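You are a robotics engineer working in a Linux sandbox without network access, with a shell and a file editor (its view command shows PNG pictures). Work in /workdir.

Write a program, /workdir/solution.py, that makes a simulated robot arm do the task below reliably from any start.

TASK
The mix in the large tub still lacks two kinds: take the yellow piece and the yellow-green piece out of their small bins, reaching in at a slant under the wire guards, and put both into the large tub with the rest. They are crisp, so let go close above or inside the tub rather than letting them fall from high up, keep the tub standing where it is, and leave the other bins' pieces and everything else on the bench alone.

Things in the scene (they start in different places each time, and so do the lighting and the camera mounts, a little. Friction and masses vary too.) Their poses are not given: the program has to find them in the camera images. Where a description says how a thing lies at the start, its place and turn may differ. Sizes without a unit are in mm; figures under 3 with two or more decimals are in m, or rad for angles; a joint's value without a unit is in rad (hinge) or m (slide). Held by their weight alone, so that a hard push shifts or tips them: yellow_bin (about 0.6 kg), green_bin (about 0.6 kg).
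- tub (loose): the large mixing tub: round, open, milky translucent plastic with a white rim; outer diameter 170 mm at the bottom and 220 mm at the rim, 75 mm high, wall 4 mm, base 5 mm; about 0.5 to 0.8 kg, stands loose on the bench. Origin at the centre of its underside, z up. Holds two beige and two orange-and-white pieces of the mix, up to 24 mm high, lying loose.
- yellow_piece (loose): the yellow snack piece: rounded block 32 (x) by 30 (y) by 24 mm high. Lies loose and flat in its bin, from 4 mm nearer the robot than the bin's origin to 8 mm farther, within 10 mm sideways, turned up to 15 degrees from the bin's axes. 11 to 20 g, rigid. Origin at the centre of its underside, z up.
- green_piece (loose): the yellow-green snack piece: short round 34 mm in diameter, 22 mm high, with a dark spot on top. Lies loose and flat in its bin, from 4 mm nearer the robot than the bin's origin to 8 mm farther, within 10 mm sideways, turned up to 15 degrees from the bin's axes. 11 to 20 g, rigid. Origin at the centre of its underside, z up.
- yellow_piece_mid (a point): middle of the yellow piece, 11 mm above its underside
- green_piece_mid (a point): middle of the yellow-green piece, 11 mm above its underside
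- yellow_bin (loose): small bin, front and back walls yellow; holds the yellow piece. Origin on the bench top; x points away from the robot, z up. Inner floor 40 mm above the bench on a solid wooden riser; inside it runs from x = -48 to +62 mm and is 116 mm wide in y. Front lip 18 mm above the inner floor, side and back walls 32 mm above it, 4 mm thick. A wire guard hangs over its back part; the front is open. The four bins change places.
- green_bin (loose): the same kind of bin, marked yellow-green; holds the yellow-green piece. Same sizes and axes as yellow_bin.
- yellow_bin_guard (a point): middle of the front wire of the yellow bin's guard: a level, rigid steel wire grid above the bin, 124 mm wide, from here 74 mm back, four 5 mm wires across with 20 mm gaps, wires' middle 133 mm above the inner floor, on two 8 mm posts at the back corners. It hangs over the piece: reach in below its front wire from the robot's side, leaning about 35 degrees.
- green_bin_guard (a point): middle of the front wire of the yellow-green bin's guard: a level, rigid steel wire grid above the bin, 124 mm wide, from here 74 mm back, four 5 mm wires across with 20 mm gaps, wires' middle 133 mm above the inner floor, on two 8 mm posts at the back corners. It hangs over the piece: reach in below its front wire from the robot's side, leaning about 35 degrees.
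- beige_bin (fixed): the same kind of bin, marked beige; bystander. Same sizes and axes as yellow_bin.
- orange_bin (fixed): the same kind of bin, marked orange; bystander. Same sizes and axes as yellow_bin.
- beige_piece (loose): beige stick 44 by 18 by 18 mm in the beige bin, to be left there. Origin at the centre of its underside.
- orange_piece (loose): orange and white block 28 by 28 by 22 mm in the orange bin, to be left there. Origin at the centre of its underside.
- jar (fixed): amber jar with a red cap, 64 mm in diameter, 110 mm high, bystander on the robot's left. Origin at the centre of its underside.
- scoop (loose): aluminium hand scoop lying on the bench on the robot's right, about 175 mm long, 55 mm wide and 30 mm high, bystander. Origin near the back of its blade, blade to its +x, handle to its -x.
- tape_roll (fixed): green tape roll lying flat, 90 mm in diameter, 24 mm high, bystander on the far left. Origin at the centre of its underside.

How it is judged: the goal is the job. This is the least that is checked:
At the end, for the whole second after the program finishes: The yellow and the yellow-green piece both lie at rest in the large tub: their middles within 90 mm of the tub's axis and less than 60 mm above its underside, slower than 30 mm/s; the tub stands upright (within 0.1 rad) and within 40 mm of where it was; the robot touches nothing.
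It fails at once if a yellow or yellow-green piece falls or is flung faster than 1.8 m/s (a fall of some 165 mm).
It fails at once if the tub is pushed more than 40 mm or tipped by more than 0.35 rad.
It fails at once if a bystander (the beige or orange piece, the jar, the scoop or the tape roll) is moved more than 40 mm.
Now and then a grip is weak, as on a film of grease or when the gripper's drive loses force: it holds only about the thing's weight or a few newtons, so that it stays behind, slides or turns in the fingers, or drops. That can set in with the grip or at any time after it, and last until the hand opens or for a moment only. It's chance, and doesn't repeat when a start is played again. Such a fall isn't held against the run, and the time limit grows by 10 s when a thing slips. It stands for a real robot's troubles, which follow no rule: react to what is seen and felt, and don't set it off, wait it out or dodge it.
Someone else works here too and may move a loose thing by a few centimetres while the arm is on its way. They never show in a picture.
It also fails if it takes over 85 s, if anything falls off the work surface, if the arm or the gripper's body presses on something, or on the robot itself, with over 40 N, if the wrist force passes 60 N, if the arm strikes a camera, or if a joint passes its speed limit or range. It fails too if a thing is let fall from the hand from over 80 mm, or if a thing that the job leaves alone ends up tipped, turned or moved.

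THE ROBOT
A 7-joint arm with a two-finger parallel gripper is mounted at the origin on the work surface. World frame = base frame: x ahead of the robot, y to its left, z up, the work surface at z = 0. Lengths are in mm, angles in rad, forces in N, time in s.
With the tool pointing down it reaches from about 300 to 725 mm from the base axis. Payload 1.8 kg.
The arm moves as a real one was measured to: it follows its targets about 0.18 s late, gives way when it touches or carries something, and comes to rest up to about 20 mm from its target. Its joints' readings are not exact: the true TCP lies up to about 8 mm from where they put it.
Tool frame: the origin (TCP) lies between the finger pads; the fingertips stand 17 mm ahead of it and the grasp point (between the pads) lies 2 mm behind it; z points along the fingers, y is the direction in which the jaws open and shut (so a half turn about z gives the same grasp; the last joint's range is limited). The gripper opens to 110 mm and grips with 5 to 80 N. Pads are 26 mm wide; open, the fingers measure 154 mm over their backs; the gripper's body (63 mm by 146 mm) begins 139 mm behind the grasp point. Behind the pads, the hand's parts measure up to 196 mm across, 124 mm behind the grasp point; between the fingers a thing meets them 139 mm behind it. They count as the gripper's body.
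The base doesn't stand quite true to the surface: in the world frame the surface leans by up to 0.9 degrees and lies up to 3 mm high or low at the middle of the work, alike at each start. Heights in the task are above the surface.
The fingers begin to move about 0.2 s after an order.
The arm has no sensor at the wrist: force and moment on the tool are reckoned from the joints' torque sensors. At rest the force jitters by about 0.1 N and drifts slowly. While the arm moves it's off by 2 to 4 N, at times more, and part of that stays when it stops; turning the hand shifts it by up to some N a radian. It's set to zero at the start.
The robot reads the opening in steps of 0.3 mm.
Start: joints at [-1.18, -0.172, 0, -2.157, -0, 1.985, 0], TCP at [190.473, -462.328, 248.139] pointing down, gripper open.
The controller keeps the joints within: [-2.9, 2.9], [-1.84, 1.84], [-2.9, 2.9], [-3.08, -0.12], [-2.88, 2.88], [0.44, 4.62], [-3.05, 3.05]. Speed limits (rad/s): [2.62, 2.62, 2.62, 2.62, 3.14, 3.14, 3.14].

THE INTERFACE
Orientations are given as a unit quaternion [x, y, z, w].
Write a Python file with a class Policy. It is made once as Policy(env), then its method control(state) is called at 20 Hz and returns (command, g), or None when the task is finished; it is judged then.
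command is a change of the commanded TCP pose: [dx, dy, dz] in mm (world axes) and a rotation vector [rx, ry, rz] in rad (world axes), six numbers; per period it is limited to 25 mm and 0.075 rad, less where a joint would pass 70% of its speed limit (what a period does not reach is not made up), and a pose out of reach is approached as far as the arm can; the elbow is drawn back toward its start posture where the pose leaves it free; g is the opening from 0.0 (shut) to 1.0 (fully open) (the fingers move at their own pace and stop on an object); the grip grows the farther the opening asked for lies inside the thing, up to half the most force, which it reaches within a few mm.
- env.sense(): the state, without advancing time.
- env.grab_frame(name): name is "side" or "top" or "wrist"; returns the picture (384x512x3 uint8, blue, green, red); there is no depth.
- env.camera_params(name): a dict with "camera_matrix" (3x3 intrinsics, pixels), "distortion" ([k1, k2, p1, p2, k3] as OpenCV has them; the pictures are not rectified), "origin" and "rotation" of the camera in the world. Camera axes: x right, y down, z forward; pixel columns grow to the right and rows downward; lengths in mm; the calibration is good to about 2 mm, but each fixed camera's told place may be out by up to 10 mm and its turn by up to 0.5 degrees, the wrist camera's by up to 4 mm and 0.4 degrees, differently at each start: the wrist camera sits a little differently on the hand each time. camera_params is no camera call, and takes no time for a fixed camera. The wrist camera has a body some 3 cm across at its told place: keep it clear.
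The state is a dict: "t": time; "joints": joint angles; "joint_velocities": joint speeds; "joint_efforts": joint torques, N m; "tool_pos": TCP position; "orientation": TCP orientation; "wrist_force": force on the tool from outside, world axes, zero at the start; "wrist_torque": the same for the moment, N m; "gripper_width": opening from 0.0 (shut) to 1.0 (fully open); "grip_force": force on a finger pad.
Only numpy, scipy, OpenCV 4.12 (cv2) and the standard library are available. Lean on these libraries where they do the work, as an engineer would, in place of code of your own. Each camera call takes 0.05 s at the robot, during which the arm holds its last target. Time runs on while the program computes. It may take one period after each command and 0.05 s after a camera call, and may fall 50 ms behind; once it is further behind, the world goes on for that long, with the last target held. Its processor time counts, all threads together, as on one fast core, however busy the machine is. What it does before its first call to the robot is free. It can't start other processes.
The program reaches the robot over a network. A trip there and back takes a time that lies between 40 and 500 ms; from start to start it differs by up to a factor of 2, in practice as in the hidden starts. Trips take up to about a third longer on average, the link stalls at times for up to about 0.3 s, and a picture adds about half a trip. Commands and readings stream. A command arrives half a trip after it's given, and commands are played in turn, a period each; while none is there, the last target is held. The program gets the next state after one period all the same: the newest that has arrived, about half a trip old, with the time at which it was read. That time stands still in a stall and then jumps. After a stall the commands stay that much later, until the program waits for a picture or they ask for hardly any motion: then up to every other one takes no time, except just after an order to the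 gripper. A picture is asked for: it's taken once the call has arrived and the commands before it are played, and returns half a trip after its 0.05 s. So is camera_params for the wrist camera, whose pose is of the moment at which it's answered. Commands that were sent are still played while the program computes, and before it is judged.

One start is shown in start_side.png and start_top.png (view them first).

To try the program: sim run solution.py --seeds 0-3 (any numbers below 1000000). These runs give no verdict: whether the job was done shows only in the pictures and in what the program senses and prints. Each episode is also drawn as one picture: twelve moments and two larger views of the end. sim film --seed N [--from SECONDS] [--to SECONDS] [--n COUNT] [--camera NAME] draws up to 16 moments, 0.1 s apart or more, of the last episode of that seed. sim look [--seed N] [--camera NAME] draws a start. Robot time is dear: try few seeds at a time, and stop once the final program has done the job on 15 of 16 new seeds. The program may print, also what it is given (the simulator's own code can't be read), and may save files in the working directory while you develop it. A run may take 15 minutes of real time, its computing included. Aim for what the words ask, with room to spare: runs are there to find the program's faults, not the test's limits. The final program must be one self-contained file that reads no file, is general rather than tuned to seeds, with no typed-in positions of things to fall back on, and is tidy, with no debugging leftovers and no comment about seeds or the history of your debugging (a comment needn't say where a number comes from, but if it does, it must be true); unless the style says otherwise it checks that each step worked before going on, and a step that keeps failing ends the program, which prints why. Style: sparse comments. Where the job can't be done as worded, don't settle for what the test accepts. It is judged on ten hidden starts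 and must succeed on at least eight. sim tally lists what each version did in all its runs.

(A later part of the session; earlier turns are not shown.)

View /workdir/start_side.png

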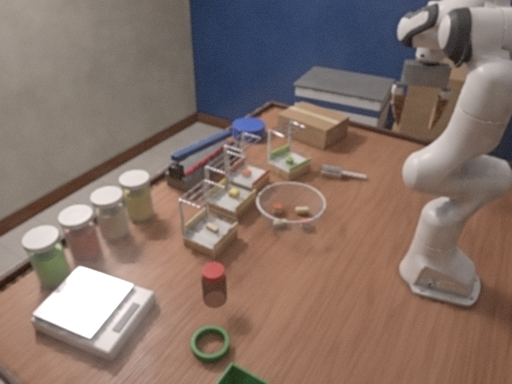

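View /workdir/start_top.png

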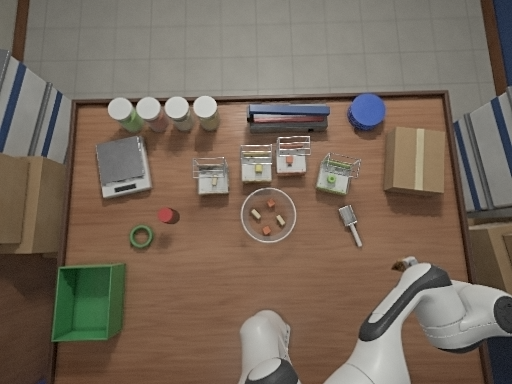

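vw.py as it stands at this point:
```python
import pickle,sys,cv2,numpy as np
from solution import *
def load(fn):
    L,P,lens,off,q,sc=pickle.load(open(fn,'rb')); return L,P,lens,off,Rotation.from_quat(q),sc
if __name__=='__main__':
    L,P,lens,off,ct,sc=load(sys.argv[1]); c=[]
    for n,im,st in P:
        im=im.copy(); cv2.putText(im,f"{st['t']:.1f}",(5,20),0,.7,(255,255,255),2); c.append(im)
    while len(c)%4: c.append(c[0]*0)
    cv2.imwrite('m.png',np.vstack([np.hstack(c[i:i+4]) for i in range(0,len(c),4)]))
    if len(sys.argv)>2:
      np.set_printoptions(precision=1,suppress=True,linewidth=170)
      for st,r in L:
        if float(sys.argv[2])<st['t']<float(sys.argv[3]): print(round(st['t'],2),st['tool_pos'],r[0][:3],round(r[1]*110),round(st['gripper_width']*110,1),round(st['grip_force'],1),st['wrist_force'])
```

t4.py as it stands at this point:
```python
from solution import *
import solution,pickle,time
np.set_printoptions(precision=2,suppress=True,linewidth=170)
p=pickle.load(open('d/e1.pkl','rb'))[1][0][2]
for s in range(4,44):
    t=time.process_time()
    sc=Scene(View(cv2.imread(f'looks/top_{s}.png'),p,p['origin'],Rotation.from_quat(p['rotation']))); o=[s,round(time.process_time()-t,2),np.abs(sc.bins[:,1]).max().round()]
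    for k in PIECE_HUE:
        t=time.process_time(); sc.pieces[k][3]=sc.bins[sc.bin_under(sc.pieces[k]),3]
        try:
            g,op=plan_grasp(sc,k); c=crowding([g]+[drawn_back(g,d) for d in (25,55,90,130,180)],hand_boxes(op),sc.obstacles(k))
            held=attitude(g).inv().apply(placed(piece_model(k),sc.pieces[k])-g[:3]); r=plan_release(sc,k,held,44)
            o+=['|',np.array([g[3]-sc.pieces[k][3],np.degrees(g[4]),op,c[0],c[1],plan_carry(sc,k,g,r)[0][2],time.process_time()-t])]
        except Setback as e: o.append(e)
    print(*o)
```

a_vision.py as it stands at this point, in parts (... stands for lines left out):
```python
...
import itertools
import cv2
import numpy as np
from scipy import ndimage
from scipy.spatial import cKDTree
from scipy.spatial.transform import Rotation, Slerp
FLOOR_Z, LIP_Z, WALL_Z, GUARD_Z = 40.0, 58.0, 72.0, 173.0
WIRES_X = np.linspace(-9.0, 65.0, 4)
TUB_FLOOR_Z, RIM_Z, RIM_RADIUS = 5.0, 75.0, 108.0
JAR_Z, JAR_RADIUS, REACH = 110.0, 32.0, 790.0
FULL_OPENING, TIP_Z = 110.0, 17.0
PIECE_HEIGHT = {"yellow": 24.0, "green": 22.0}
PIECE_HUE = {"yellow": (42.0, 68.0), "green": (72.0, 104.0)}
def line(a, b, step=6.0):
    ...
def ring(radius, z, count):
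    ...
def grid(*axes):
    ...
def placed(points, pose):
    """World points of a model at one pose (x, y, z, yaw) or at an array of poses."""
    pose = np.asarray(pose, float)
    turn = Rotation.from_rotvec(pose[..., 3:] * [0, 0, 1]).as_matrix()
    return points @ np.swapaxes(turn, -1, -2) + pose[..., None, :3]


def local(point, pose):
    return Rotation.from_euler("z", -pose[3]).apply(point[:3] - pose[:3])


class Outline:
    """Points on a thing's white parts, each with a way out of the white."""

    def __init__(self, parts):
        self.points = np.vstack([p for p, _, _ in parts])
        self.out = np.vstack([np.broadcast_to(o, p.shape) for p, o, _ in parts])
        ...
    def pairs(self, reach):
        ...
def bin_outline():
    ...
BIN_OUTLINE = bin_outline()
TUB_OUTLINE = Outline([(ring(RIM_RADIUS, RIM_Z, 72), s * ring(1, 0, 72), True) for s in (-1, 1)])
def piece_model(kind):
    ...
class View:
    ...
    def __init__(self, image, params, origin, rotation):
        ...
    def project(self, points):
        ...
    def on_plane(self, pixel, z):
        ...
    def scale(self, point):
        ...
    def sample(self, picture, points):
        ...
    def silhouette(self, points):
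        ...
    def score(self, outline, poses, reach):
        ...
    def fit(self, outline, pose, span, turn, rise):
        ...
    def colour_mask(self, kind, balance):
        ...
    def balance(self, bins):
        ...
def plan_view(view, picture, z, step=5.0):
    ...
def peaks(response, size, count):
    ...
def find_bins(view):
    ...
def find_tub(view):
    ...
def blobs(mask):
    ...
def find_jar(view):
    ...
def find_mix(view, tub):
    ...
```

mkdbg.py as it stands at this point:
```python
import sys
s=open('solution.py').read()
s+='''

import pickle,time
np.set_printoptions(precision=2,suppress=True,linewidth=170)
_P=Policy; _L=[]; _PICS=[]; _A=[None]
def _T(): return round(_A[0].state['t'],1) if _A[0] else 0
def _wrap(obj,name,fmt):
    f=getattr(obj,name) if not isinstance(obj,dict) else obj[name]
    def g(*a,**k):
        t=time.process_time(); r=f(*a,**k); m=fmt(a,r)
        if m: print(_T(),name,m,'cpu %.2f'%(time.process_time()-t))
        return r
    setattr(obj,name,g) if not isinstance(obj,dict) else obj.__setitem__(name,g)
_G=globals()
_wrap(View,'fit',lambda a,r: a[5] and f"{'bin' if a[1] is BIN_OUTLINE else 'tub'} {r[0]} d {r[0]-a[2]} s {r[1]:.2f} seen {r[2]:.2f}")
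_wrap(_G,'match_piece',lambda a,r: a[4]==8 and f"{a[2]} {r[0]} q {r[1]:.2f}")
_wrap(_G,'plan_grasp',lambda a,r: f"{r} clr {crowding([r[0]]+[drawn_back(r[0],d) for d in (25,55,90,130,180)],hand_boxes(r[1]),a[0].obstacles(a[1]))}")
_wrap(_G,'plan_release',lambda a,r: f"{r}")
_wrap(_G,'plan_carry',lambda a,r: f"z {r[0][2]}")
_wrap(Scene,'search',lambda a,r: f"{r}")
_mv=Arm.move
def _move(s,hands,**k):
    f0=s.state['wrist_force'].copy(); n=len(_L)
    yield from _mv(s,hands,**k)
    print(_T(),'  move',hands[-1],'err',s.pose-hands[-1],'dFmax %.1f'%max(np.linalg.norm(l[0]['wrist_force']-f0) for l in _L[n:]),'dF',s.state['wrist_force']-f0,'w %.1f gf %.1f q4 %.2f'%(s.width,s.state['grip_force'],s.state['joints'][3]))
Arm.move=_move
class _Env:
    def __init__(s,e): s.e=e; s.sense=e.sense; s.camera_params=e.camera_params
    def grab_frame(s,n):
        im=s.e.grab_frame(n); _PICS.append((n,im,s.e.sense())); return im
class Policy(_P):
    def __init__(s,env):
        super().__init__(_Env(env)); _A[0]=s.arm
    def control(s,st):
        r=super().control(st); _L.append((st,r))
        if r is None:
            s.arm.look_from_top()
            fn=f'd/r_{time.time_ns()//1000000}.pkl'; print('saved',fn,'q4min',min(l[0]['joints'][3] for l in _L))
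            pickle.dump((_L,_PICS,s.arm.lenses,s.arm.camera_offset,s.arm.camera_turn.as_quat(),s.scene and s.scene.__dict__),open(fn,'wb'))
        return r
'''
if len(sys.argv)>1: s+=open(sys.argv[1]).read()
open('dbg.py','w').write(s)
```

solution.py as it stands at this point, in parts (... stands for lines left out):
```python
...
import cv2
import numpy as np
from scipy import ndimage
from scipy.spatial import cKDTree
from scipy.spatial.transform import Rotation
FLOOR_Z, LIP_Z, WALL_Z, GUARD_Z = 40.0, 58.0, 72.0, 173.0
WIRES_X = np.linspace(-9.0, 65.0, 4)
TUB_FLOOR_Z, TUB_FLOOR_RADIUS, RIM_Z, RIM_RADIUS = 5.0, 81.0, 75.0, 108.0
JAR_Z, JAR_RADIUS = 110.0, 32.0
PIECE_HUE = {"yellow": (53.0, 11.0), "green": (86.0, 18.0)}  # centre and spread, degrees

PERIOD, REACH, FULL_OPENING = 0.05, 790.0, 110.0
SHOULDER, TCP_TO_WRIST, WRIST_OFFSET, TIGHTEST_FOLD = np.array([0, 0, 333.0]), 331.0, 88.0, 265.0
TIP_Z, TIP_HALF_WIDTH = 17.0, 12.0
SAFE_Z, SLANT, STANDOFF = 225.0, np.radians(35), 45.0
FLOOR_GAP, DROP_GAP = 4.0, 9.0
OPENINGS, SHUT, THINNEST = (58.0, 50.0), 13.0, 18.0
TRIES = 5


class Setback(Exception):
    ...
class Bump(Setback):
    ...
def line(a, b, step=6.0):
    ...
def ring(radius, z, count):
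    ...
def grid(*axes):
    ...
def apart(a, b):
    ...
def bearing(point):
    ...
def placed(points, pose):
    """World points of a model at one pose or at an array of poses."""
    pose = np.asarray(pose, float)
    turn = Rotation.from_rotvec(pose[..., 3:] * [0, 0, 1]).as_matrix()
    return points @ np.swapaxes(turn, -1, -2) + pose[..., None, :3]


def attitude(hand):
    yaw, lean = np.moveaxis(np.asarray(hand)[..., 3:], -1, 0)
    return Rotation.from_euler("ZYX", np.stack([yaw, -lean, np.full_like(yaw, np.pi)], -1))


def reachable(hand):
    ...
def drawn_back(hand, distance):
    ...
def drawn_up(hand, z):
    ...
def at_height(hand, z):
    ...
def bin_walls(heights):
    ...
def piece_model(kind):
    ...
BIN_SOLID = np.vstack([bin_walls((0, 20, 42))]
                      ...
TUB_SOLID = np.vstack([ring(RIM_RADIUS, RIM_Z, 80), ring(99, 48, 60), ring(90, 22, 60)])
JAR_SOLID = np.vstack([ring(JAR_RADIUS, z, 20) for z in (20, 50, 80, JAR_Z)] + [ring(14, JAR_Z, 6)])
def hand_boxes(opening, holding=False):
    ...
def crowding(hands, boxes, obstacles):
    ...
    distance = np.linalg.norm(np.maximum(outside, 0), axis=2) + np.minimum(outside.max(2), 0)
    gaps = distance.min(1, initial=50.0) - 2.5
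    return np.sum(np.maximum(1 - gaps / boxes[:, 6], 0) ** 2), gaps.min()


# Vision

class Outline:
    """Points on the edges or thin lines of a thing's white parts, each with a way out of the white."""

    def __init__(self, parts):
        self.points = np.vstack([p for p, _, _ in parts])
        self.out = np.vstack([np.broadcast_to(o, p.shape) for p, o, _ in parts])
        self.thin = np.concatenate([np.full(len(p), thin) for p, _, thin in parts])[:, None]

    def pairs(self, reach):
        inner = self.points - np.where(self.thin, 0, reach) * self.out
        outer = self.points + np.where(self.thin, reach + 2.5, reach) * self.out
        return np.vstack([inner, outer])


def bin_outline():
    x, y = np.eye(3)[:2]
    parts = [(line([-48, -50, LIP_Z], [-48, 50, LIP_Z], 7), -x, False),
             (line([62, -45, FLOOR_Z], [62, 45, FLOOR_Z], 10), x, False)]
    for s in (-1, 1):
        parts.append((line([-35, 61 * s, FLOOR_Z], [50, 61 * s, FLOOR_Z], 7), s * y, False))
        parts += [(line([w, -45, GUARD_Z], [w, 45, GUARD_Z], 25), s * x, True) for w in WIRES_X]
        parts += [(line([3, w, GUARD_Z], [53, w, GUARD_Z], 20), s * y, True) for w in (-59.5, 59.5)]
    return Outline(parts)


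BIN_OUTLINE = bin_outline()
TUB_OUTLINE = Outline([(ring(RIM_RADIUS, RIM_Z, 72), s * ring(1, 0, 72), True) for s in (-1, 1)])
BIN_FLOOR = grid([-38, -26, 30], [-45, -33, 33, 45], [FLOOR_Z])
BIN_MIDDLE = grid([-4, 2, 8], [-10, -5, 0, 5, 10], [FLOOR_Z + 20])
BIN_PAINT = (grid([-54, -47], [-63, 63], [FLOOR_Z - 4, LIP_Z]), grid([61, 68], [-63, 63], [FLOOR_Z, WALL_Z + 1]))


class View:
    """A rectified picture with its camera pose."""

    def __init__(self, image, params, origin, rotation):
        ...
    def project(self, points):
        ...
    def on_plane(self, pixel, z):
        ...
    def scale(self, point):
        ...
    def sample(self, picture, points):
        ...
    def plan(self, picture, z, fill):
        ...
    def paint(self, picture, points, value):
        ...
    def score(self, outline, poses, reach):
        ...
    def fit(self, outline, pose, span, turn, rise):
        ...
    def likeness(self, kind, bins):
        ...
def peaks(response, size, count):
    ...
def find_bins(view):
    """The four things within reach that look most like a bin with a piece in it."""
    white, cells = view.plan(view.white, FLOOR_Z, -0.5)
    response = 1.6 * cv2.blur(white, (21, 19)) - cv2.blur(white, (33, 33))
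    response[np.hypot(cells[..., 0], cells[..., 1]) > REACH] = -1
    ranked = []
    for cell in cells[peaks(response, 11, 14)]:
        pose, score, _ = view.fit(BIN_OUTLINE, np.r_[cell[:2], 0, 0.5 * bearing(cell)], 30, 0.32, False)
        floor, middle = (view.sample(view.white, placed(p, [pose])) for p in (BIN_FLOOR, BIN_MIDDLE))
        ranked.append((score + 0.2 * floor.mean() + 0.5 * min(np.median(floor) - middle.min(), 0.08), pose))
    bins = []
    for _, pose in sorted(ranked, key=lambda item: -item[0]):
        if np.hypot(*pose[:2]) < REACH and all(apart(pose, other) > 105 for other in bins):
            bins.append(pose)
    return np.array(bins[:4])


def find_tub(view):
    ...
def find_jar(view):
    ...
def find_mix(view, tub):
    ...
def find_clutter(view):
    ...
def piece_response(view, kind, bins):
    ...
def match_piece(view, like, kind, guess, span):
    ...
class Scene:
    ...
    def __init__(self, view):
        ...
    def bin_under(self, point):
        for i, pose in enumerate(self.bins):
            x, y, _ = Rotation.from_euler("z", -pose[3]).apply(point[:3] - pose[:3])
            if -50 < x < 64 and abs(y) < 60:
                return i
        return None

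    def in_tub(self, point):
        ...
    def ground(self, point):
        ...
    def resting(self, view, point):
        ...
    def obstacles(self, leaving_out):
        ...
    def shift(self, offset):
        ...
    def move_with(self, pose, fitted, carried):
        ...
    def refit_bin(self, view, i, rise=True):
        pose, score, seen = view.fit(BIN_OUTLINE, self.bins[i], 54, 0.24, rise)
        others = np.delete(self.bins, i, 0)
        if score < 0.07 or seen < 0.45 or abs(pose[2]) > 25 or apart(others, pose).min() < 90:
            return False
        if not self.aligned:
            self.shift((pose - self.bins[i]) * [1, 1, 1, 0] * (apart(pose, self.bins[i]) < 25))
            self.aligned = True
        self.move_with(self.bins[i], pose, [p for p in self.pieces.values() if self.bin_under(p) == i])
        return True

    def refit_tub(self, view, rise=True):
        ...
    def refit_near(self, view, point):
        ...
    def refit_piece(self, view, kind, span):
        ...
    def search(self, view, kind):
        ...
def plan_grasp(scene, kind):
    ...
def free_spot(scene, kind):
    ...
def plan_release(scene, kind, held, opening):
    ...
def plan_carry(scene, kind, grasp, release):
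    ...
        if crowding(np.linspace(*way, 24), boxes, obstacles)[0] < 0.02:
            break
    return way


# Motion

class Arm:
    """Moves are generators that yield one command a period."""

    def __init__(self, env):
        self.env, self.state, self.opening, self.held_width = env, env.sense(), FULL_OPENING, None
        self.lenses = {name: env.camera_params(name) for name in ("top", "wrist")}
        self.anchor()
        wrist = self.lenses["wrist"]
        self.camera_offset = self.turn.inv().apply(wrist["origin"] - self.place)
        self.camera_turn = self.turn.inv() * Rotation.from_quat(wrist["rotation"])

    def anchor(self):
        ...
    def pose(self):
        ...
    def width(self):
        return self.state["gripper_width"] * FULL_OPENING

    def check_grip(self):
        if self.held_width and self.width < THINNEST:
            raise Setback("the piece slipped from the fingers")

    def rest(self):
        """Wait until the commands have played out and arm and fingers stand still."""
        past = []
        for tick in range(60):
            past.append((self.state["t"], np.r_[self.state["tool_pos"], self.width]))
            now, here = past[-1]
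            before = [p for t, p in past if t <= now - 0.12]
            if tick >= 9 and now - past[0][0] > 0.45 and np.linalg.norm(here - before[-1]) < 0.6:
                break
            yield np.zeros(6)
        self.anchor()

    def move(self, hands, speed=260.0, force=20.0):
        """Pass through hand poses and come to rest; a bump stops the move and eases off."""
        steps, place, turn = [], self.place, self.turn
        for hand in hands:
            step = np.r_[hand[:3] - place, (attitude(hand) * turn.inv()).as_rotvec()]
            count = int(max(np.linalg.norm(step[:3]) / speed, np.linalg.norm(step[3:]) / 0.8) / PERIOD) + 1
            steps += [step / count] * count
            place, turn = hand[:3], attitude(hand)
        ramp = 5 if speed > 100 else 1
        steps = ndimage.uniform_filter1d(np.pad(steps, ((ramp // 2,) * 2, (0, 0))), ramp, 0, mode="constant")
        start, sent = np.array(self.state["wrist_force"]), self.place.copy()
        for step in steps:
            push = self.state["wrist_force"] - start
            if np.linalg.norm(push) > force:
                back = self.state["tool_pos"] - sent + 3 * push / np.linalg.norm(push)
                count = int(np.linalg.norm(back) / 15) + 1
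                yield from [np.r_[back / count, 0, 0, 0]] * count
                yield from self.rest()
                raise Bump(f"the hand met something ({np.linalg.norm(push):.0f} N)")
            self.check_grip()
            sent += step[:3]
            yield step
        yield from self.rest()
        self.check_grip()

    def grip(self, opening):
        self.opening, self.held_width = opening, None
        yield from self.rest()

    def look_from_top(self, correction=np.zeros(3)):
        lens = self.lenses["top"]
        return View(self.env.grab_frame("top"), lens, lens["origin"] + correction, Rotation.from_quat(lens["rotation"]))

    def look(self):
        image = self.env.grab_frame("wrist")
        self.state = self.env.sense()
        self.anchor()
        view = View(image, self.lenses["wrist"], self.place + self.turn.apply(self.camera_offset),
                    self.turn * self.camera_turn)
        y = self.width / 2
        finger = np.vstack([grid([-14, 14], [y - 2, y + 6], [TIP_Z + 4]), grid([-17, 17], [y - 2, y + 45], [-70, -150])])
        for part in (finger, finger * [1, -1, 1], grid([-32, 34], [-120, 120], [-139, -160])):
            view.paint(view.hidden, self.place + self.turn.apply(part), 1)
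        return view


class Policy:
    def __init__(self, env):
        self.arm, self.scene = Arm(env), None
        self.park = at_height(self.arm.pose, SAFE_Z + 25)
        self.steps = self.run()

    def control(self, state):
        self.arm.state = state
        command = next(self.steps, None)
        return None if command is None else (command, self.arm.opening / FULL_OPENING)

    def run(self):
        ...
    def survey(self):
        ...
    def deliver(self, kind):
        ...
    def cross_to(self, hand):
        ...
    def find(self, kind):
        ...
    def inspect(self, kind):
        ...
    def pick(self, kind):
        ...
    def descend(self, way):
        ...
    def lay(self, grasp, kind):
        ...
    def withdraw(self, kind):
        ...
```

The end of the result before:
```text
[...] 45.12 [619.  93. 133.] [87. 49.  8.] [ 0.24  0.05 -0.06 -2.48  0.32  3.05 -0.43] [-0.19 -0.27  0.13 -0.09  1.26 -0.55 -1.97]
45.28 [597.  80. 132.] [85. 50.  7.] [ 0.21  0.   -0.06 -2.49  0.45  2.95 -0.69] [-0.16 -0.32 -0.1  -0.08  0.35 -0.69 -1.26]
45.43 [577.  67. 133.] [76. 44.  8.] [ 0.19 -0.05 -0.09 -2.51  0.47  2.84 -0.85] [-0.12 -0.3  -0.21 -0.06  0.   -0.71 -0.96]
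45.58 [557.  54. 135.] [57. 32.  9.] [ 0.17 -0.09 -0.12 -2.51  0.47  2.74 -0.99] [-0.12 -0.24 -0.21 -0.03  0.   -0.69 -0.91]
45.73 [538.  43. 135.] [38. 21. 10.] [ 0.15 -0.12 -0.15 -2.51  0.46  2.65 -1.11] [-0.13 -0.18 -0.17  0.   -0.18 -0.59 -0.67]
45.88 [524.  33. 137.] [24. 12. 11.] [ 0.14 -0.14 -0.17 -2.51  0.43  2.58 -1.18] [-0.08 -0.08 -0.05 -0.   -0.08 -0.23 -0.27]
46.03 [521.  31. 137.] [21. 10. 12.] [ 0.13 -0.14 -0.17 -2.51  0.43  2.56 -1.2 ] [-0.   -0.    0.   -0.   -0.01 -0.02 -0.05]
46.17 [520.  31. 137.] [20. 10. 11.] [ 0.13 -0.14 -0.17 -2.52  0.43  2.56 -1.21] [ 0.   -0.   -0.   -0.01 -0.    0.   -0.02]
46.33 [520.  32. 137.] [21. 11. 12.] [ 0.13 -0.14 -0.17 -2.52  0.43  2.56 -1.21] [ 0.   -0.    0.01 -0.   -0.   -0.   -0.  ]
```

```bash
cd /workdir; cat > t6.py <<'E'
from vw import *
np.set_printoptions(precision=3,suppress=True,linewidth=190)
A=[0,0,0,82.5,-82.5,0,88];D=[333,0,316,0,384,0,331.3];AL=np.array([0,-1,1,1,-1,1,1])*np.pi/2
def fk(q):
    T=np.eye(4);zs=[];os=[]
    for i in range(7):
        c,s,ca,sa=np.cos(q[i]),np.sin(q[i]),np.cos(AL[i]),np.sin(AL[i])
        T=T@np.array([[c,-s,0,A[i]],[s*ca,c*ca,-sa,-D[i]*sa],[s*sa,c*sa,ca,D[i]*ca],[0,0,0,1]]); zs.append(T[:3,2]);os.append(T[:3,3])
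    zs=np.array(zs);os=np.array(os)
    return T,np.vstack([np.cross(zs,T[:3,3]-os).T/1000,zs.T])
Q0=np.array([-1.18,-0.172,0,-2.157,0,1.985,0]); LIM=np.array([2.62]*4+[3.14]*3)
def simq(L,k,lam=1e-3):
    q=Q0.copy();out=[];sc=[]
    for st,r in L[:-1]:
        T,J=fk(q); p=T[:3,3]+r[0][:3]; Rg=Rotation.from_rotvec(r[0][3:])*Rotation.from_matrix(T[:3,:3])
        Jp=np.linalg.pinv(J); n=q+k*(np.eye(7)-Jp@J)@(Q0-q)
        for _ in range(3):
            T,J=fk(n); e=np.r_[(p-T[:3,3])/1000,(Rg*Rotation.from_matrix(T[:3,:3]).inv()).as_rotvec()]
            n=n+J.T@np.linalg.solve(J@J.T+lam**2*np.eye(6),e)
        f=np.abs((n-q)/(.05*.7*LIM)).max(); q=q+(n-q)/max(1,f); out.append(q); sc.append(f)
    return np.array(out),np.array(sc)
if __name__=='__main__':
  L,P,*_=load(sys.argv[1]); M=np.array([l[0]['joints'] for l in L[:-1]])
  for k in (0.005,.01,.015,.02,.03):
    q,sc=simq(L,k); print(k,np.sqrt(((q[:-7]-M[7:])**2).mean(0)),(sc>1).sum())
  q,sc=simq(L,float(sys.argv[2]))
  for i in range(len(L)-2):
    if not L[i][1][0].any() and L[i+1][1][0].any():
        j=i
        while j>0 and not L[j][1][0].any(): j-=1
        print(round(L[i][0]['t'],1),M[i]-q[i],np.sign(q[j-1]-q[j-5])[[1,3,5]],(L[i][0]['tool_pos']-fk(q[i])[0][:3,3]).round(1))
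E
python3 t6.py d/r_1799221734446.pkl 0.01
```

```text
0.005 [1.339 0.358 1.329 0.083 0.659 0.109 0.508] 36
0.01 [0.958 0.252 1.007 0.07  0.493 0.077 0.407] 37
0.015 [0.937 0.253 0.989 0.069 0.492 0.09  0.409] 37
0.02 [0.426 0.081 0.437 0.046 0.315 0.098 0.241] 33
0.03 [0.435 0.068 0.447 0.046 0.28  0.084 0.214] 35
3.5 [ 0.088 -0.009 -0.098 -0.031 -0.117  0.017  0.107] [1. 1. 1.] [-8.   2.4 -7.8]
6.8 [ 0.326  0.015 -0.308 -0.015  0.097  0.016 -0.063] [1. 1. 1.] [ -4.3   1.8 -11.9]
9.2 [-0.134 -0.007  0.235 -0.065  0.513  0.002 -0.458] [1. 1. 1.] [ -8.    3.3 -14.1]
10.7 [-0.106 -0.     0.185 -0.04   0.375  0.003 -0.328] [1. 1. 1.] [ -8.3   3.5 -12.6]
13.6 [ 0.111  0.059 -0.114  0.004 -0.06   0.07   0.054] [-1.  1. -1.] [  9.1  -3.1 -20. ]
16.0 [ 0.131  0.039 -0.13  -0.004 -0.024  0.046  0.025] [ 1. -1.  1.] [ -1.2  -0.3 -16.4]
17.3 [ 0.172  0.036 -0.167 -0.008 -0.007  0.04   0.013] [1. 1. 1.] [ -5.2   0.6 -16.5]
18.9 [ 0.216  0.033 -0.213 -0.011 -0.024  0.045  0.024] [1. 1. 1.] [ -5.2  -0.  -15.6]
20.0 [ 0.225  0.065 -0.226 -0.001 -0.036  0.087  0.003] [-1.  1. -1.] [  6.6  -1.5 -19.9]
21.4 [ 0.215  0.038 -0.211 -0.019 -0.09   0.09   0.047] [-1.  1. -1.] [  7.5   2.3 -15.4]
24.4 [ 0.234  0.071 -0.265 -0.03  -0.295  0.05   0.204] [1. 1. 1.] [ -3.2  -4.8 -19.2]
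27.3 [ 0.447  0.039 -0.419 -0.038  0.423  0.102 -0.324] [1. 1. 1.] [  2.   -0.6 -29.5]
29.8 [ 0.32   0.04  -0.249 -0.08   0.741  0.107 -0.601] [1. 1. 1.] [  0.6  -1.  -27.3]
32.2 [ 0.242  0.045 -0.146 -0.071  0.808  0.083 -0.674] [1. 1. 1.] [  0.9  -1.9 -26.2]
34.6 [ 0.579  0.114 -0.641  0.011 -0.514  0.084  0.372] [-1. -1. -1.] [ 13.7   1.6 -26.9]
36.1 [ 0.52   0.153 -0.58   0.015 -0.534  0.075  0.379] [-1. -1. -1.] [ 13.    3.8 -29.9]
39.0 [ 1.898  0.513 -1.995  0.165 -1.002 -0.089  0.767] [-1.  1.  1.] [ 15.9  -3.1 -49.8]
41.9 [ 2.726  0.76  -2.895  0.166 -1.121  0.003  0.972] [-1.  1.  1.] [ 23.1  -1.2 -45.4]
43.5 [ 2.818  0.76  -2.97   0.125 -0.897  0.032  0.783] [ 1. -1.  1.] [ 23.   -0.6 -45.9]
46.3 [ 0.618  0.161 -0.615  0.019 -0.184  0.129  0.089] [-1.  1. -1.] [ 13.3  -5.7 -42.2]
48.4 [ 0.546  0.14  -0.555  0.029 -0.127  0.069  0.04 ] [ 1. -1.  1.] [  0.6  -5.7 -40.8]
49.4 [ 0.514  0.123 -0.522  0.025 -0.064  0.047 -0.004] [1. 1. 1.] [ -4.6  -5.2 -40.3]
51.0 [ 0.479  0.116 -0.487  0.028 -0.054  0.039 -0.011] [1. 1. 1.] [ -3.5  -5.3 -37.9]
52.1 [ 0.458  0.146 -0.461  0.029 -0.066  0.095 -0.032] [-1.  1. -1.] [  9.5  -5.5 -41.3]
```

```bash
cd /workdir; sed -i 's/@(Q0-q)/@((Q0-q)*MASK)/; s/^def simq/MASK=np.ones(7)\ndef simq/' t6.py; cat > t7.py <<'E'
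import t6
from t6 import *
L,P,*_=load(sys.argv[1]); M=np.array([l[0]['joints'] for l in L[:-1]])
for m in ([0,0,1,0,0,0,0],[0,1,1,1,0,0,0],[0,1,1,1,1,1,0],[0,0,1,0,1,0,0]):
  t6.MASK=np.array(m)
  for k in (.02,.05,.1):
   for lam in (1e-3,.02):
    q,sc=simq(L,k,lam); print(m,k,lam,np.sqrt(((q[:-7]-M[7:])**2).mean(0)),(sc>1).sum())
E
OMP_NUM_THREADS=1 python3 t7.py d/r_1799221734446.pkl
```

```text
[0, 0, 1, 0, 0, 0, 0] 0.02 0.001 [0.346 0.06  0.336 0.12  0.501 0.11  0.471] 34
[0, 0, 1, 0, 0, 0, 0] 0.02 0.02 [1.21  0.457 1.07  0.205 1.016 0.245 1.009] 35
[0, 0, 1, 0, 0, 0, 0] 0.05 0.001 [0.205 0.044 0.206 0.055 0.297 0.051 0.263] 23
[0, 0, 1, 0, 0, 0, 0] 0.05 0.02 [1.166 0.482 1.027 0.216 1.017 0.227 1.027] 39
[0, 0, 1, 0, 0, 0, 0] 0.1 0.001 [0.184 0.046 0.19  0.036 0.185 0.045 0.149] 20
[0, 0, 1, 0, 0, 0, 0] 0.1 0.02 [1.138 0.503 1.008 0.22  0.994 0.229 1.014] 38
[0, 1, 1, 1, 0, 0, 0] 0.02 0.001 [0.352 0.065 0.34  0.128 0.515 0.114 0.491] 38
[0, 1, 1, 1, 0, 0, 0] 0.02 0.02 [1.699 0.562 1.572 0.151 0.827 0.234 0.855] 43
[0, 1, 1, 1, 0, 0, 0] 0.05 0.001 [0.234 0.048 0.227 0.088 0.399 0.07  0.377] 28
[0, 1, 1, 1, 0, 0, 0] 0.05 0.02 [2.142 0.699 2.046 0.147 0.775 0.199 0.69 ] 41
[0, 1, 1, 1, 0, 0, 0] 0.1 0.001 [0.197 0.044 0.203 0.045 0.237 0.047 0.204] 22
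[0, 1, 1, 1, 0, 0, 0] 0.1 0.02 [1.095 0.419 0.969 0.212 0.881 0.224 0.942] 34
[0, 1, 1, 1, 1, 1, 0] 0.02 0.001 [0.081 0.047 0.084 0.031 0.088 0.031 0.075] 18
[0, 1, 1, 1, 1, 1, 0] 0.02 0.02 [2.502 0.635 2.432 0.116 0.568 0.258 0.601] 40
[0, 1, 1, 1, 1, 1, 0] 0.05 0.001 [0.081 0.044 0.083 0.032 0.12  0.034 0.118] 14
[0, 1, 1, 1, 1, 1, 0] 0.05 0.02 [2.141 0.674 2.072 0.141 0.644 0.211 0.525] 39
[0, 1, 1, 1, 1, 1, 0] 0.1 0.001 [0.194 0.066 0.198 0.05  0.26  0.047 0.21 ] 23
[0, 1, 1, 1, 1, 1, 0] 0.1 0.02 [2.079 0.684 2.01  0.145 0.642 0.212 0.509] 62
[0, 0, 1, 0, 1, 0, 0] 0.02 0.001 [0.06  0.045 0.064 0.031 0.056 0.029 0.058] 18
[0, 0, 1, 0, 1, 0, 0] 0.02 0.02 [2.511 0.637 2.44  0.118 0.57  0.261 0.604] 46
[0, 0, 1, 0, 1, 0, 0] 0.05 0.001 [0.093 0.045 0.096 0.033 0.161 0.036 0.149] 12
[0, 0, 1, 0, 1, 0, 0] 0.05 0.02 [2.14  0.685 2.072 0.144 0.649 0.225 0.519] 38
[0, 0, 1, 0, 1, 0, 0] 0.1 0.001 [0.544 0.195 0.544 0.092 0.484 0.148 0.311] 44
[0, 0, 1, 0, 1, 0, 0] 0.1 0.02 [2.074 0.703 2.005 0.147 0.655 0.233 0.507] 61
```

```bash
cd /workdir; sed -i 's/^MASK=np.ones(7)/MASK=np.array([0,0,1,0,1,0,0])/; s/(0.005,.01,.015,.02,.03)/(.02,.025,.03,.035)/; s/,lam=1e-3/,lam=1e-5/' t6.py; OMP_NUM_THREADS=1 python3 t6.py d/r_1799221734446.pkl 0.025
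```

```text
0.02 [0.06  0.045 0.064 0.031 0.057 0.029 0.059] 18
0.025 [0.038 0.045 0.042 0.03  0.043 0.03  0.058] 15
0.03 [0.04  0.044 0.043 0.031 0.066 0.031 0.077] 16
0.035 [0.052 0.044 0.055 0.031 0.093 0.033 0.098] 14
3.5 [-0.038 -0.008  0.048 -0.018  0.048 -0.006 -0.011] [1. 1. 1.] [-8.   2.4 -7.8]
6.8 [-0.037 -0.009  0.032 -0.008 -0.044 -0.01   0.052] [1. 1. 1.] [-5.9  2.4 -2.6]
9.2 [ 0.016 -0.01  -0.014 -0.02  -0.015 -0.006  0.029] [1. 1. 1.] [-9.6  3.8 -4.8]
10.7 [ 0.011 -0.015 -0.007 -0.023 -0.003 -0.008  0.018] [1. 1. 1.] [-9.8  4.1 -3.3]
13.6 [ 0.059  0.021 -0.059  0.004 -0.052  0.027  0.056] [-1.  1. -1.] [ 4.5 -1.6 -7.1]
16.0 [-0.012 -0.     0.016 -0.009 -0.003 -0.002  0.019] [ 1. -1.  1.] [-5.8  1.2 -3.5]
17.3 [-0.048 -0.007  0.055 -0.017  0.002 -0.006  0.017] [1. 1. 1.] [-9.8  2.1 -3.6]
18.9 [-0.072 -0.01   0.078 -0.019  0.003 -0.007  0.015] [1. 1. 1.] [-9.7  1.5 -2.6]
20.0 [-0.07   0.028  0.082  0.002  0.075  0.019 -0.067] [-1.  1. -1.] [ 2.1 -0.1 -7. ]
21.4 [-0.061  0.015  0.064 -0.003  0.076  0.012 -0.069] [-1.  1. -1.] [ 3.   3.8 -2.4]
24.4 [-0.077 -0.02   0.086 -0.023  0.081  0.002 -0.07 ] [1. 1. 1.] [-7.8 -3.3 -6.2]
27.3 [-0.035  0.002  0.026 -0.006 -0.081 -0.006  0.072] [1. 1. 1.] [-7.5  0.3 -8. ]
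29.8 [-0.014 -0.006  0.008 -0.015 -0.052 -0.005  0.058] [1. 1. 1.] [-8.9 -0.1 -5.9]
32.2 [-0.007 -0.009  0.004 -0.018 -0.022 -0.006  0.031] [1. 1. 1.] [-8.7 -0.9 -4.7]
34.6 [ 0.058  0.023 -0.06   0.007 -0.025  0.02   0.013] [-1. -1. -1.] [ 4.3  2.6 -5.6]
36.1 [ 0.043  0.03  -0.046  0.003  0.     0.03  -0.014] [-1.  1. -1.] [ 3.6  4.8 -8.7]
39.0 [-0.037  0.     0.039 -0.013 -0.002 -0.012 -0.015] [1. 1. 1.] [-7.6 -1.7 -7.9]
41.9 [-0.046  0.004  0.04   0.024 -0.117 -0.026  0.113] [1. 1. 1.] [-0.5  0.2 -3.5]
43.5 [-0.024  0.006  0.016  0.017 -0.081 -0.017  0.084] [ 1. -1.  1.] [-0.5  0.8 -4. ]
46.3 [ 0.007  0.031 -0.001  0.01   0.02   0.023  0.012] [-1.  1. -1.] [ 6.2  0.8 -7.7]
48.4 [-0.007  0.008  0.01  -0.004 -0.019 -0.006  0.028] [ 1. -1.  1.] [-6.5  0.8 -6.3]
49.4 [-0.007 -0.007  0.01  -0.021 -0.024 -0.001  0.034] [1. 1. 1.] [-11.6   1.3  -5.7]
51.0 [-0.005 -0.012  0.007 -0.021 -0.024 -0.003  0.034] [1. 1. 1.] [-10.6   1.2  -3.3]
52.1 [-0.011  0.018  0.018 -0.003  0.032  0.026 -0.036] [-1.  1. -1.] [ 2.5  1.  -6.8]
```

```bash
cd /workdir; cat > t8.py <<'E'
from t6 import *
runs=[]
for fn in sys.argv[1:]:
    L,P,*_=load(fn); q,sc=simq(L,.025); runs.append((L,q,sc))
for Lr in (.01,.02,.04,.07,.1):
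  X=[];Y=[]
  for L,q,sc in runs:
    lag=np.zeros(7); prev=None
    for i in range(1,len(L)-2):
        dq=q[i]-q[i-1]; lag=lag+(np.sign(dq)-lag)*(1-np.exp(-abs(dq)/Lr))
        if not L[i][1][0].any() and L[i+1][1][0].any():
            T,J=fk(q[i]); e=L[i][0]['tool_pos']-T[:3,3]; x=-J[:3]*1000*lag
            if prev is not None and (sc[prev[2]:i]<.95).all(): X.append(x-prev[0]);Y.append(e-prev[1])
            prev=(x,e,i)
  X=np.vstack(X);Y=np.hstack(Y); d=np.linalg.lstsq(X,Y,rcond=None)[0]
  print(Lr,d*1000,Y.reshape(-1,3).std(0),(Y-X@d).reshape(-1,3).std(0),len(Y)//3)
E
OMP_NUM_THREADS=1 python3 t8.py d/r_1799221734446.pkl
```

```bash
cd /workdir; cat > t9.py <<'E'
from vw import *
import solution as S
np.set_printoptions(precision=2,suppress=True,linewidth=190)
def wview(im,st,lens,off,ct):
    a=Arm.__new__(Arm); a.lenses=lens;a.camera_offset=off;a.camera_turn=ct
    class E:
        grab_frame=lambda s,n:im
        sense=lambda s:st
    a.env=E(); return a.look()
if __name__=='__main__':
  L,P,lens,off,ct,sc=load(sys.argv[1]); c=[]
  for k,g in ((2,[647.5,-72,-1.5,-.03]),(5,[705,132,-.8,.04]),(6,[704.2,134.7,-.8,.05]),(8,[704,134,-1.5,.04])):
    v=wview(*P[k][1:],lens,off,ct); g=np.array(g)
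    ys=np.arange(-10,11,2.); print(k,v.score(BIN_OUTLINE,g+np.outer(ys,[0,1,0,0]),2.4)[0]*100)
    w=np.clip(255+v.white*500,0,255).astype('uint8'); w[v.hidden>0]//=2
    im=np.hstack([v.bgr.astype('uint8')[:320,130:450],cv2.cvtColor(w,8)[:320,130:450]]); im=cv2.resize(im,None,fx=1.6,fy=1.6)
    for u in v.project(placed(BIN_OUTLINE.points,g)):
        for o in (0,320): cv2.circle(im,tuple(int(a) for a in (u+.5-[130-o,0])*1.6),1,(0,0,255),-1)
    c.append(im)
  cv2.imwrite('m.png',np.vstack([np.hstack(c[:2]),np.hstack(c[2:])]))
E
python3 t9.py d/r_1799221734446.pkl
```

View /workdir/m.png

```text
0.01 [ 5.087  9.285  6.316  4.583 49.086 27.973  0.   ] [7.375 2.796 2.576] [3.123 2.489 2.575] 20
0.02 [ 5.664 10.557  7.296  5.835 48.728 27.156  0.   ] [7.375 2.796 2.576] [2.435 2.052 2.585] 20
0.04 [ 6.802 11.083  8.324  6.516 43.185 26.401  0.   ] [7.375 2.796 2.576] [2.592 1.837 2.709] 20
0.07 [ 9.55  11.75  10.945  6.833 37.496 27.592  0.   ] [7.375 2.796 2.576] [3.174 1.585 2.904] 20
0.1 [11.591 12.255 12.756  7.407 31.583 28.806  0.   ] [7.375 2.796 2.576] [3.681 1.559 3.043] 20
```

```text
2 [18.11 15.77 13.59 14.34 18.46 20.91 19.21 15.66 14.83 15.62 16.08]
5 [15.11 17.26 16.9  15.02 14.26 15.02 15.35 14.51 14.25 15.99 17.15]
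6 [17.15 13.81 12.41 14.69 19.6  21.47 18.24 14.97 14.85 17.48 19.6 ]
8 [14.56 12.51 11.94 13.6  16.94 18.13 16.59 14.18 15.08 17.03 16.11]
```

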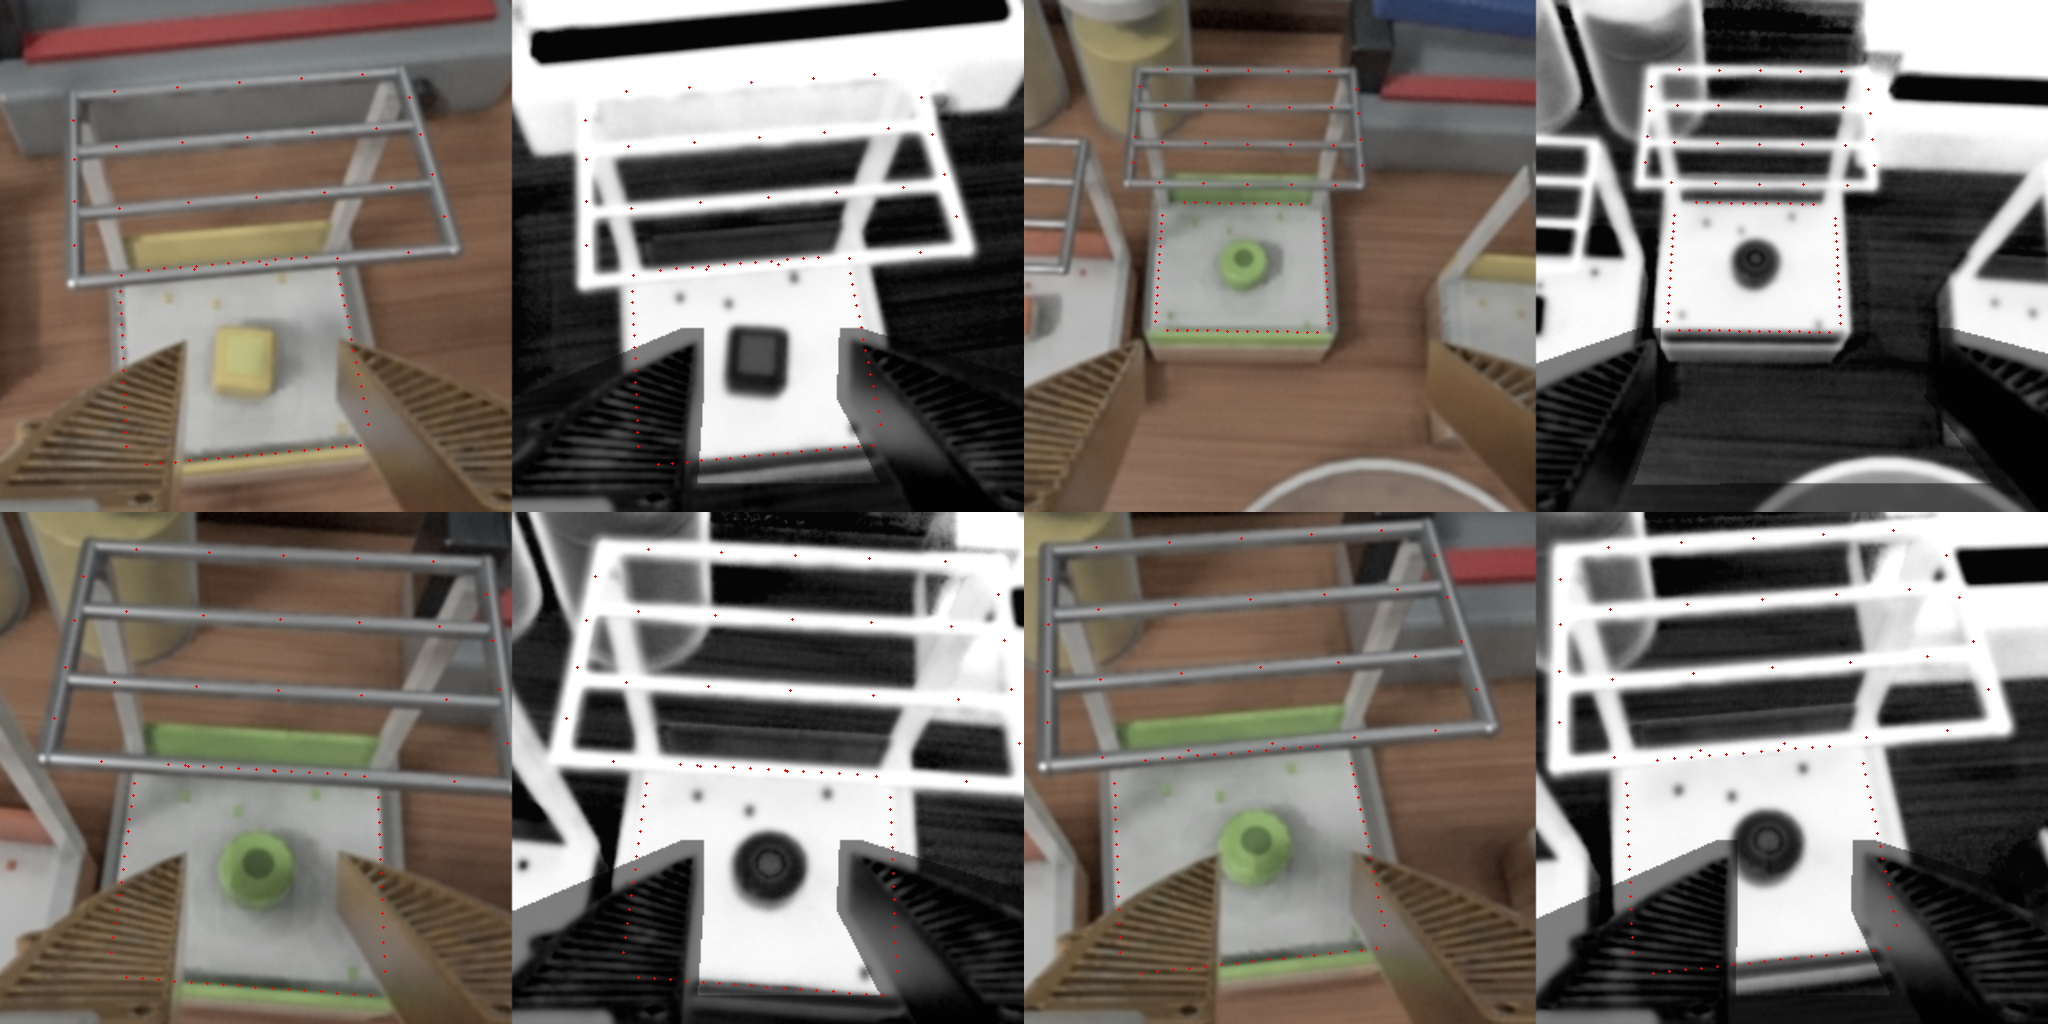

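```bash
cd /workdir; python3 - <<'E'
s=open('solution.py').read()
def rep(a,b,n=1):
    global s
    assert s.count(a)>=1,a
    s=s.replace(a,b)
def between(a,b,new):
    global s
    i=s.index(a); j=s.index(b,i); s=s[:i]+new+s[j:]
between('class Outline:','BIN_FLOOR =','''class Outline:
    """Points on a thing's white parts, each with a way out of the white and, for a bar, its half width."""

    def __init__(self, parts):
        self.points = np.vstack([p for p, _, _ in parts])
        self.out = np.vstack([np.broadcast_to(o, p.shape) for p, o, _ in parts])
        self.half = np.concatenate([np.full(len(p), half) for p, _, half in parts])[:, None]

    def pairs(self, reach):
        return np.vstack([self.points - reach * (self.half == 0) * self.out,
                          self.points + (reach + self.half) * self.out])


def bin_outline(view, pose):
    """A side wall seen from inside is white up to its top; seen from outside, down to the riser."""
    x, y = np.eye(3)[:2]
    camera_y = local(view.origin, pose)[1]
    parts = [(line([-48, -50, LIP_Z], [-48, 50, LIP_Z], 7), -x, 0),
             (line([62, -45, FLOOR_Z], [62, 45, FLOOR_Z], 10), x, 0)]
    for s in (-1, 1):
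        z = WALL_Z if s * camera_y < 62 else FLOOR_Z - 2
        parts.append((line([-35, 62 * s, z], [50, 62 * s, z], 8), s * y, 0))
        parts += [(line([w, -45, GUARD_Z], [w, 45, GUARD_Z], 25), s * x, 2.5) for w in WIRES_X]
        parts += [(line([3, w, GUARD_Z], [53, w, GUARD_Z], 12), s * y, 2.5) for w in (-59.5, 59.5)]
        parts += [(line([62, w, 90], [62, w, 150], 25), s * y, 4.5) for w in (-58, 58)]
    return Outline(parts)


TUB_OUTLINE = Outline([(ring(RIM_RADIUS, RIM_Z, 72), s * ring(1, 0, 72), 2.5) for s in (-1, 1)])
''')
rep('''def attitude(hand):''','''def local(point, pose):
    return Rotation.from_euler("z", -pose[3]).apply(point[:3] - pose[:3])


def attitude(hand):''')
rep('Rotation.from_euler("z", -pose[3]).apply(point[:3] - pose[:3])\n            if','local(point, pose)\n            if')
rep('''        pose, score, _ = view.fit(BIN_OUTLINE, np.r_[cell[:2], 0, 0.5 * bearing(cell)], 30, 0.32, False)
''','''        guess = np.r_[cell[:2], 0, 0.5 * bearing(cell)]
        pose, score, _ = view.fit(bin_outline(view, guess), guess, 30, 0.32, False)
''')
rep('view.fit(BIN_OUTLINE, self.bins[i], 54','view.fit(bin_outline(view, self.bins[i]), self.bins[i], 54')
rep('''TIP_Z, TIP_HALF''','''LINKS = ((0, 333, 0), (0, 0, -90), (0, 316, 90), (82.5, 0, 90), (-82.5, 384, -90), (0, 0, 90), (88, 331, 90))
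JOINT_PACE = 0.38 * np.array([2.62] * 4 + [3.14] * 3)
ELBOW_PULL = 0.025 * np.array([0, 0, 1, 0, 1, 0, 0])
FRICTION_LAG, LAG_TRAVEL = np.array([0, 0.011, 0, 0.006, 0, 0.026, 0]), 0.03
TIP_Z, TIP_HALF''')
rep('''class Arm:
''','''def jacobian(joints):
    frame, frames = np.eye(4), []
    for q, (a, d, twist) in zip(joints, LINKS):
        c, s, ct, st = np.cos(q), np.sin(q), np.cos(np.radians(twist)), np.sin(np.radians(twist))
        frame = frame @ [[c, -s, 0, a], [s * ct, c * ct, -st, -d * st], [s * st, c * st, ct, d * ct], [0, 0, 0, 1]]
        frames.append(frame[:3])
    axes, origins = np.array(frames)[..., 2], np.array(frames)[..., 3]
    return np.vstack([np.cross(axes, origins[-1] - origins).T, axes.T])


class Arm:
''')
rep('''        self.anchor()
        wrist =''','''        self.lag = np.zeros(7)
        self.anchor()
        wrist =''')
between('    def rest(self):','    def look_from_top','''    def rest(self):
        """Wait until the commands have played out and arm and fingers stand still."""
        past = []
        for tick in range(50):
            past.append((self.state["t"], np.r_[self.state["tool_pos"], self.width]))
            now, here = past[-1]
            before = [p for t, p in past if t <= now - 0.12]
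            if tick >= 9 and now - past[0][0] > 0.45 and np.linalg.norm(here - before[-1]) < 1.0:
                break
            yield np.zeros(6)
        self.anchor()

    def paced(self, hands, speed):
        """Steps through hand poses, slowed where a joint would hurry and led by the joints' friction lag."""
        steps, lags, place, turn = [], [], self.place, self.turn
        joints, lag = np.array(self.state["joints"]), self.lag
        for hand in hands:
            leg = np.r_[hand[:3] - place, (attitude(hand) * turn.inv()).as_rotvec()]
            full = PERIOD / max(np.linalg.norm(leg[:3]) / speed, np.linalg.norm(leg[3:]) / 0.9, PERIOD)
            left, place, turn = 1.0, hand[:3], attitude(hand)
            while left > 1e-6:
                J = jacobian(joints)
                inverse = np.linalg.pinv(J)
                hurry = np.abs(inverse @ leg / (JOINT_PACE * PERIOD)).max()
                share = min(left, full / np.clip(full * hurry, 1, 8))
                change = inverse @ leg * share - (np.eye(7) - inverse @ J) @ (ELBOW_PULL * joints)
                more = (np.sign(change) - lag) * (1 - np.exp(-np.abs(change) / LAG_TRAVEL))
                joints, lag, left = joints + change, lag + more, left - share
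                steps.append(leg * share + J @ (FRICTION_LAG * more))
                lags.append(lag)
        ramp = 2 if speed > 100 else 0
        steps = ndimage.uniform_filter1d(np.pad(steps, ((ramp, ramp), (0, 0))), 2 * ramp + 1, 0, mode="constant")
        return zip(steps, np.pad(lags, ((ramp, ramp), (0, 0)), mode="edge"))

    def move(self, hands, speed=260.0, force=20.0):
        """Pass through hand poses and come to rest; a bump stops the move and eases off."""
        start, sent = np.array(self.state["wrist_force"]), self.place.copy()
        for step, self.lag in self.paced(hands, speed):
            push = self.state["wrist_force"] - start
            if np.linalg.norm(push) > force:
                back = self.state["tool_pos"] - sent + 3 * push / np.linalg.norm(push)
                count = int(np.linalg.norm(back) / 15) + 1
                yield from [np.r_[back / count, 0, 0, 0]] * count
                yield from self.rest()
                raise Bump(f"the hand met something ({np.linalg.norm(push):.0f} N)")
            self.check_grip()
            sent += step[:3]
            yield step
        yield from self.rest()
        self.check_grip()

    def grip(self, opening):
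        """Open or close, and wait until the fingers are there or have stopped on something."""
        start, self.opening, self.held_width = self.width, opening, None
        still = 0
        for _ in range(50):
            before = self.state["t"], self.width
            yield np.zeros(6)
            if self.state["t"] > before[0]:
                still = still + 1 if abs(self.width - before[1]) < 0.7 else 0
            if abs(self.width - opening) < 1.5 or (abs(self.width - start) > 2 and still >= 2):
                break
        self.anchor()

''')
open('solution.py','w').write(s)
E
sed -i "s/'bin' if a\[1\] is BIN_OUTLINE else 'tub'/'tub' if a[1] is TUB_OUTLINE else 'bin'/; s/a\[5\] and f/a[5] and r[2]>.4 and f/" mkdbg.py
cat > t10.py <<'E'
from t9 import *
L,P,lens,off,ct,sc=load('d/r_1799221734446.pkl')
top=View(P[0][1],lens['top'],lens['top']['origin'],Rotation.from_quat(lens['top']['rotation'])); S0=Scene(top); print(S0.bins,S0.tub)
for k in (1,2,5,6,7,8):
    v=wview(*P[k][1:],lens,off,ct)
    for b in S0.bins:
        o=bin_outline(v,b); f=v.fit(o,b,54,.24,True)
        if f[2]>.4: print(k,f[0],round(f[1],2),round(f[2],2),(v.score(o,f[0]+np.outer(np.arange(-10,11,2.),[0,1,0,0]),2.4)[0]*100).round())
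E
python3 t10.py; OMP_NUM_THREADS=1 python3 t4.py | cut -c1-18 | paste - - - - -
```

```text
[[ 657.15  274.75    0.      0.01]
 [ 707.15  132.5     0.      0.03]
 [ 648.    -70.75    0.     -0.  ]
 [ 617.1  -310.5     0.     -0.21]] [467.6  48.1   0.    0. ]
1 [699.41 130.6    1.5    0.06] 0.18 0.88 [10. 10. 10. 13. 16. 18. 16. 12.  9.  7.  7.]
1 [646.14 -74.81   0.7   -0.02] 0.2 1.0 [ 9.  9.  9. 12. 17. 20. 17. 11.  8.  8.  9.]
2 [647.39 -72.01  -1.5   -0.03] 0.23 0.89 [11. 10.  9. 12. 19. 23. 20. 13. 10.  9. 10.]
5 [649.87 276.4    1.5    0.02] 0.24 0.82 [ 9. 11. 12. 15. 20. 24. 21. 15. 11. 11. 11.]
5 [702.57 133.59   2.3    0.04] 0.21 1.0 [10. 10. 10. 13. 18. 21. 18. 13. 10.  9.  8.]
6 [704.15 135.1    0.     0.04] 0.23 0.85 [11.  9.  9. 12. 20. 23. 18. 12. 10. 10. 10.]
7 [650.49 277.46   0.8    0.01] 0.24 0.8 [10. 11. 12. 15. 21. 24. 20. 14. 11. 10. 10.]
7 [703.42 134.05   1.5    0.04] 0.2 1.0 [10. 10. 11. 14. 18. 21. 18. 13. 10.  9.  9.]
8 [703.25 134.29  -0.7    0.05] 0.21 0.88 [10.  8.  8. 11. 18. 21. 17. 11.  9. 10. 10.]
4 1.15 259.0 | [  	5 1.07 332.0 | [ -	6 1.02 307.0 | [ -	7 1.05 337.0 | [ -	8 1.1 310.0 | [  0
9 1.04 271.0 | [  	10 1.11 322.0 | [ 	11 1.06 301.0 | [ 	12 1.14 302.0 | [ 	13 1.15 283.0 | [ 
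14 1.17 319.0 | [ 	15 1.12 308.0 | [ 	16 1.1 346.0 | [ -	17 1.15 342.0 | [ 	18 1.15 313.0 | [ 
19 1.16 292.0 | [ 	20 1.17 285.0 | [ 	21 1.12 317.0 | [ 	22 1.09 289.0 | [ 	23 1.06 323.0 | [ 
24 1.04 263.0 | [ 	25 0.98 311.0 | [ 	26 1.2 278.0 | [  	27 1.13 355.0 | [ 	28 1.08 355.0 | [ 
29 1.08 351.0 | [ 	30 0.98 302.0 | [ 	31 1.01 336.0 | [ 	32 1.09 324.0 | [ 	33 1.09 310.0 | [ 
34 1.08 310.0 | [ 	35 1.13 206.0 | [ 	36 1.14 288.0 | [ 	37 1.12 355.0 | [ 	38 1.14 259.0 | [ 
39 1.1 212.0 | [  	40 1.06 304.0 | [ 	41 1.07 302.0 | [ 	42 1.17 296.0 | [ 	43 1.22 313.0 | [
```

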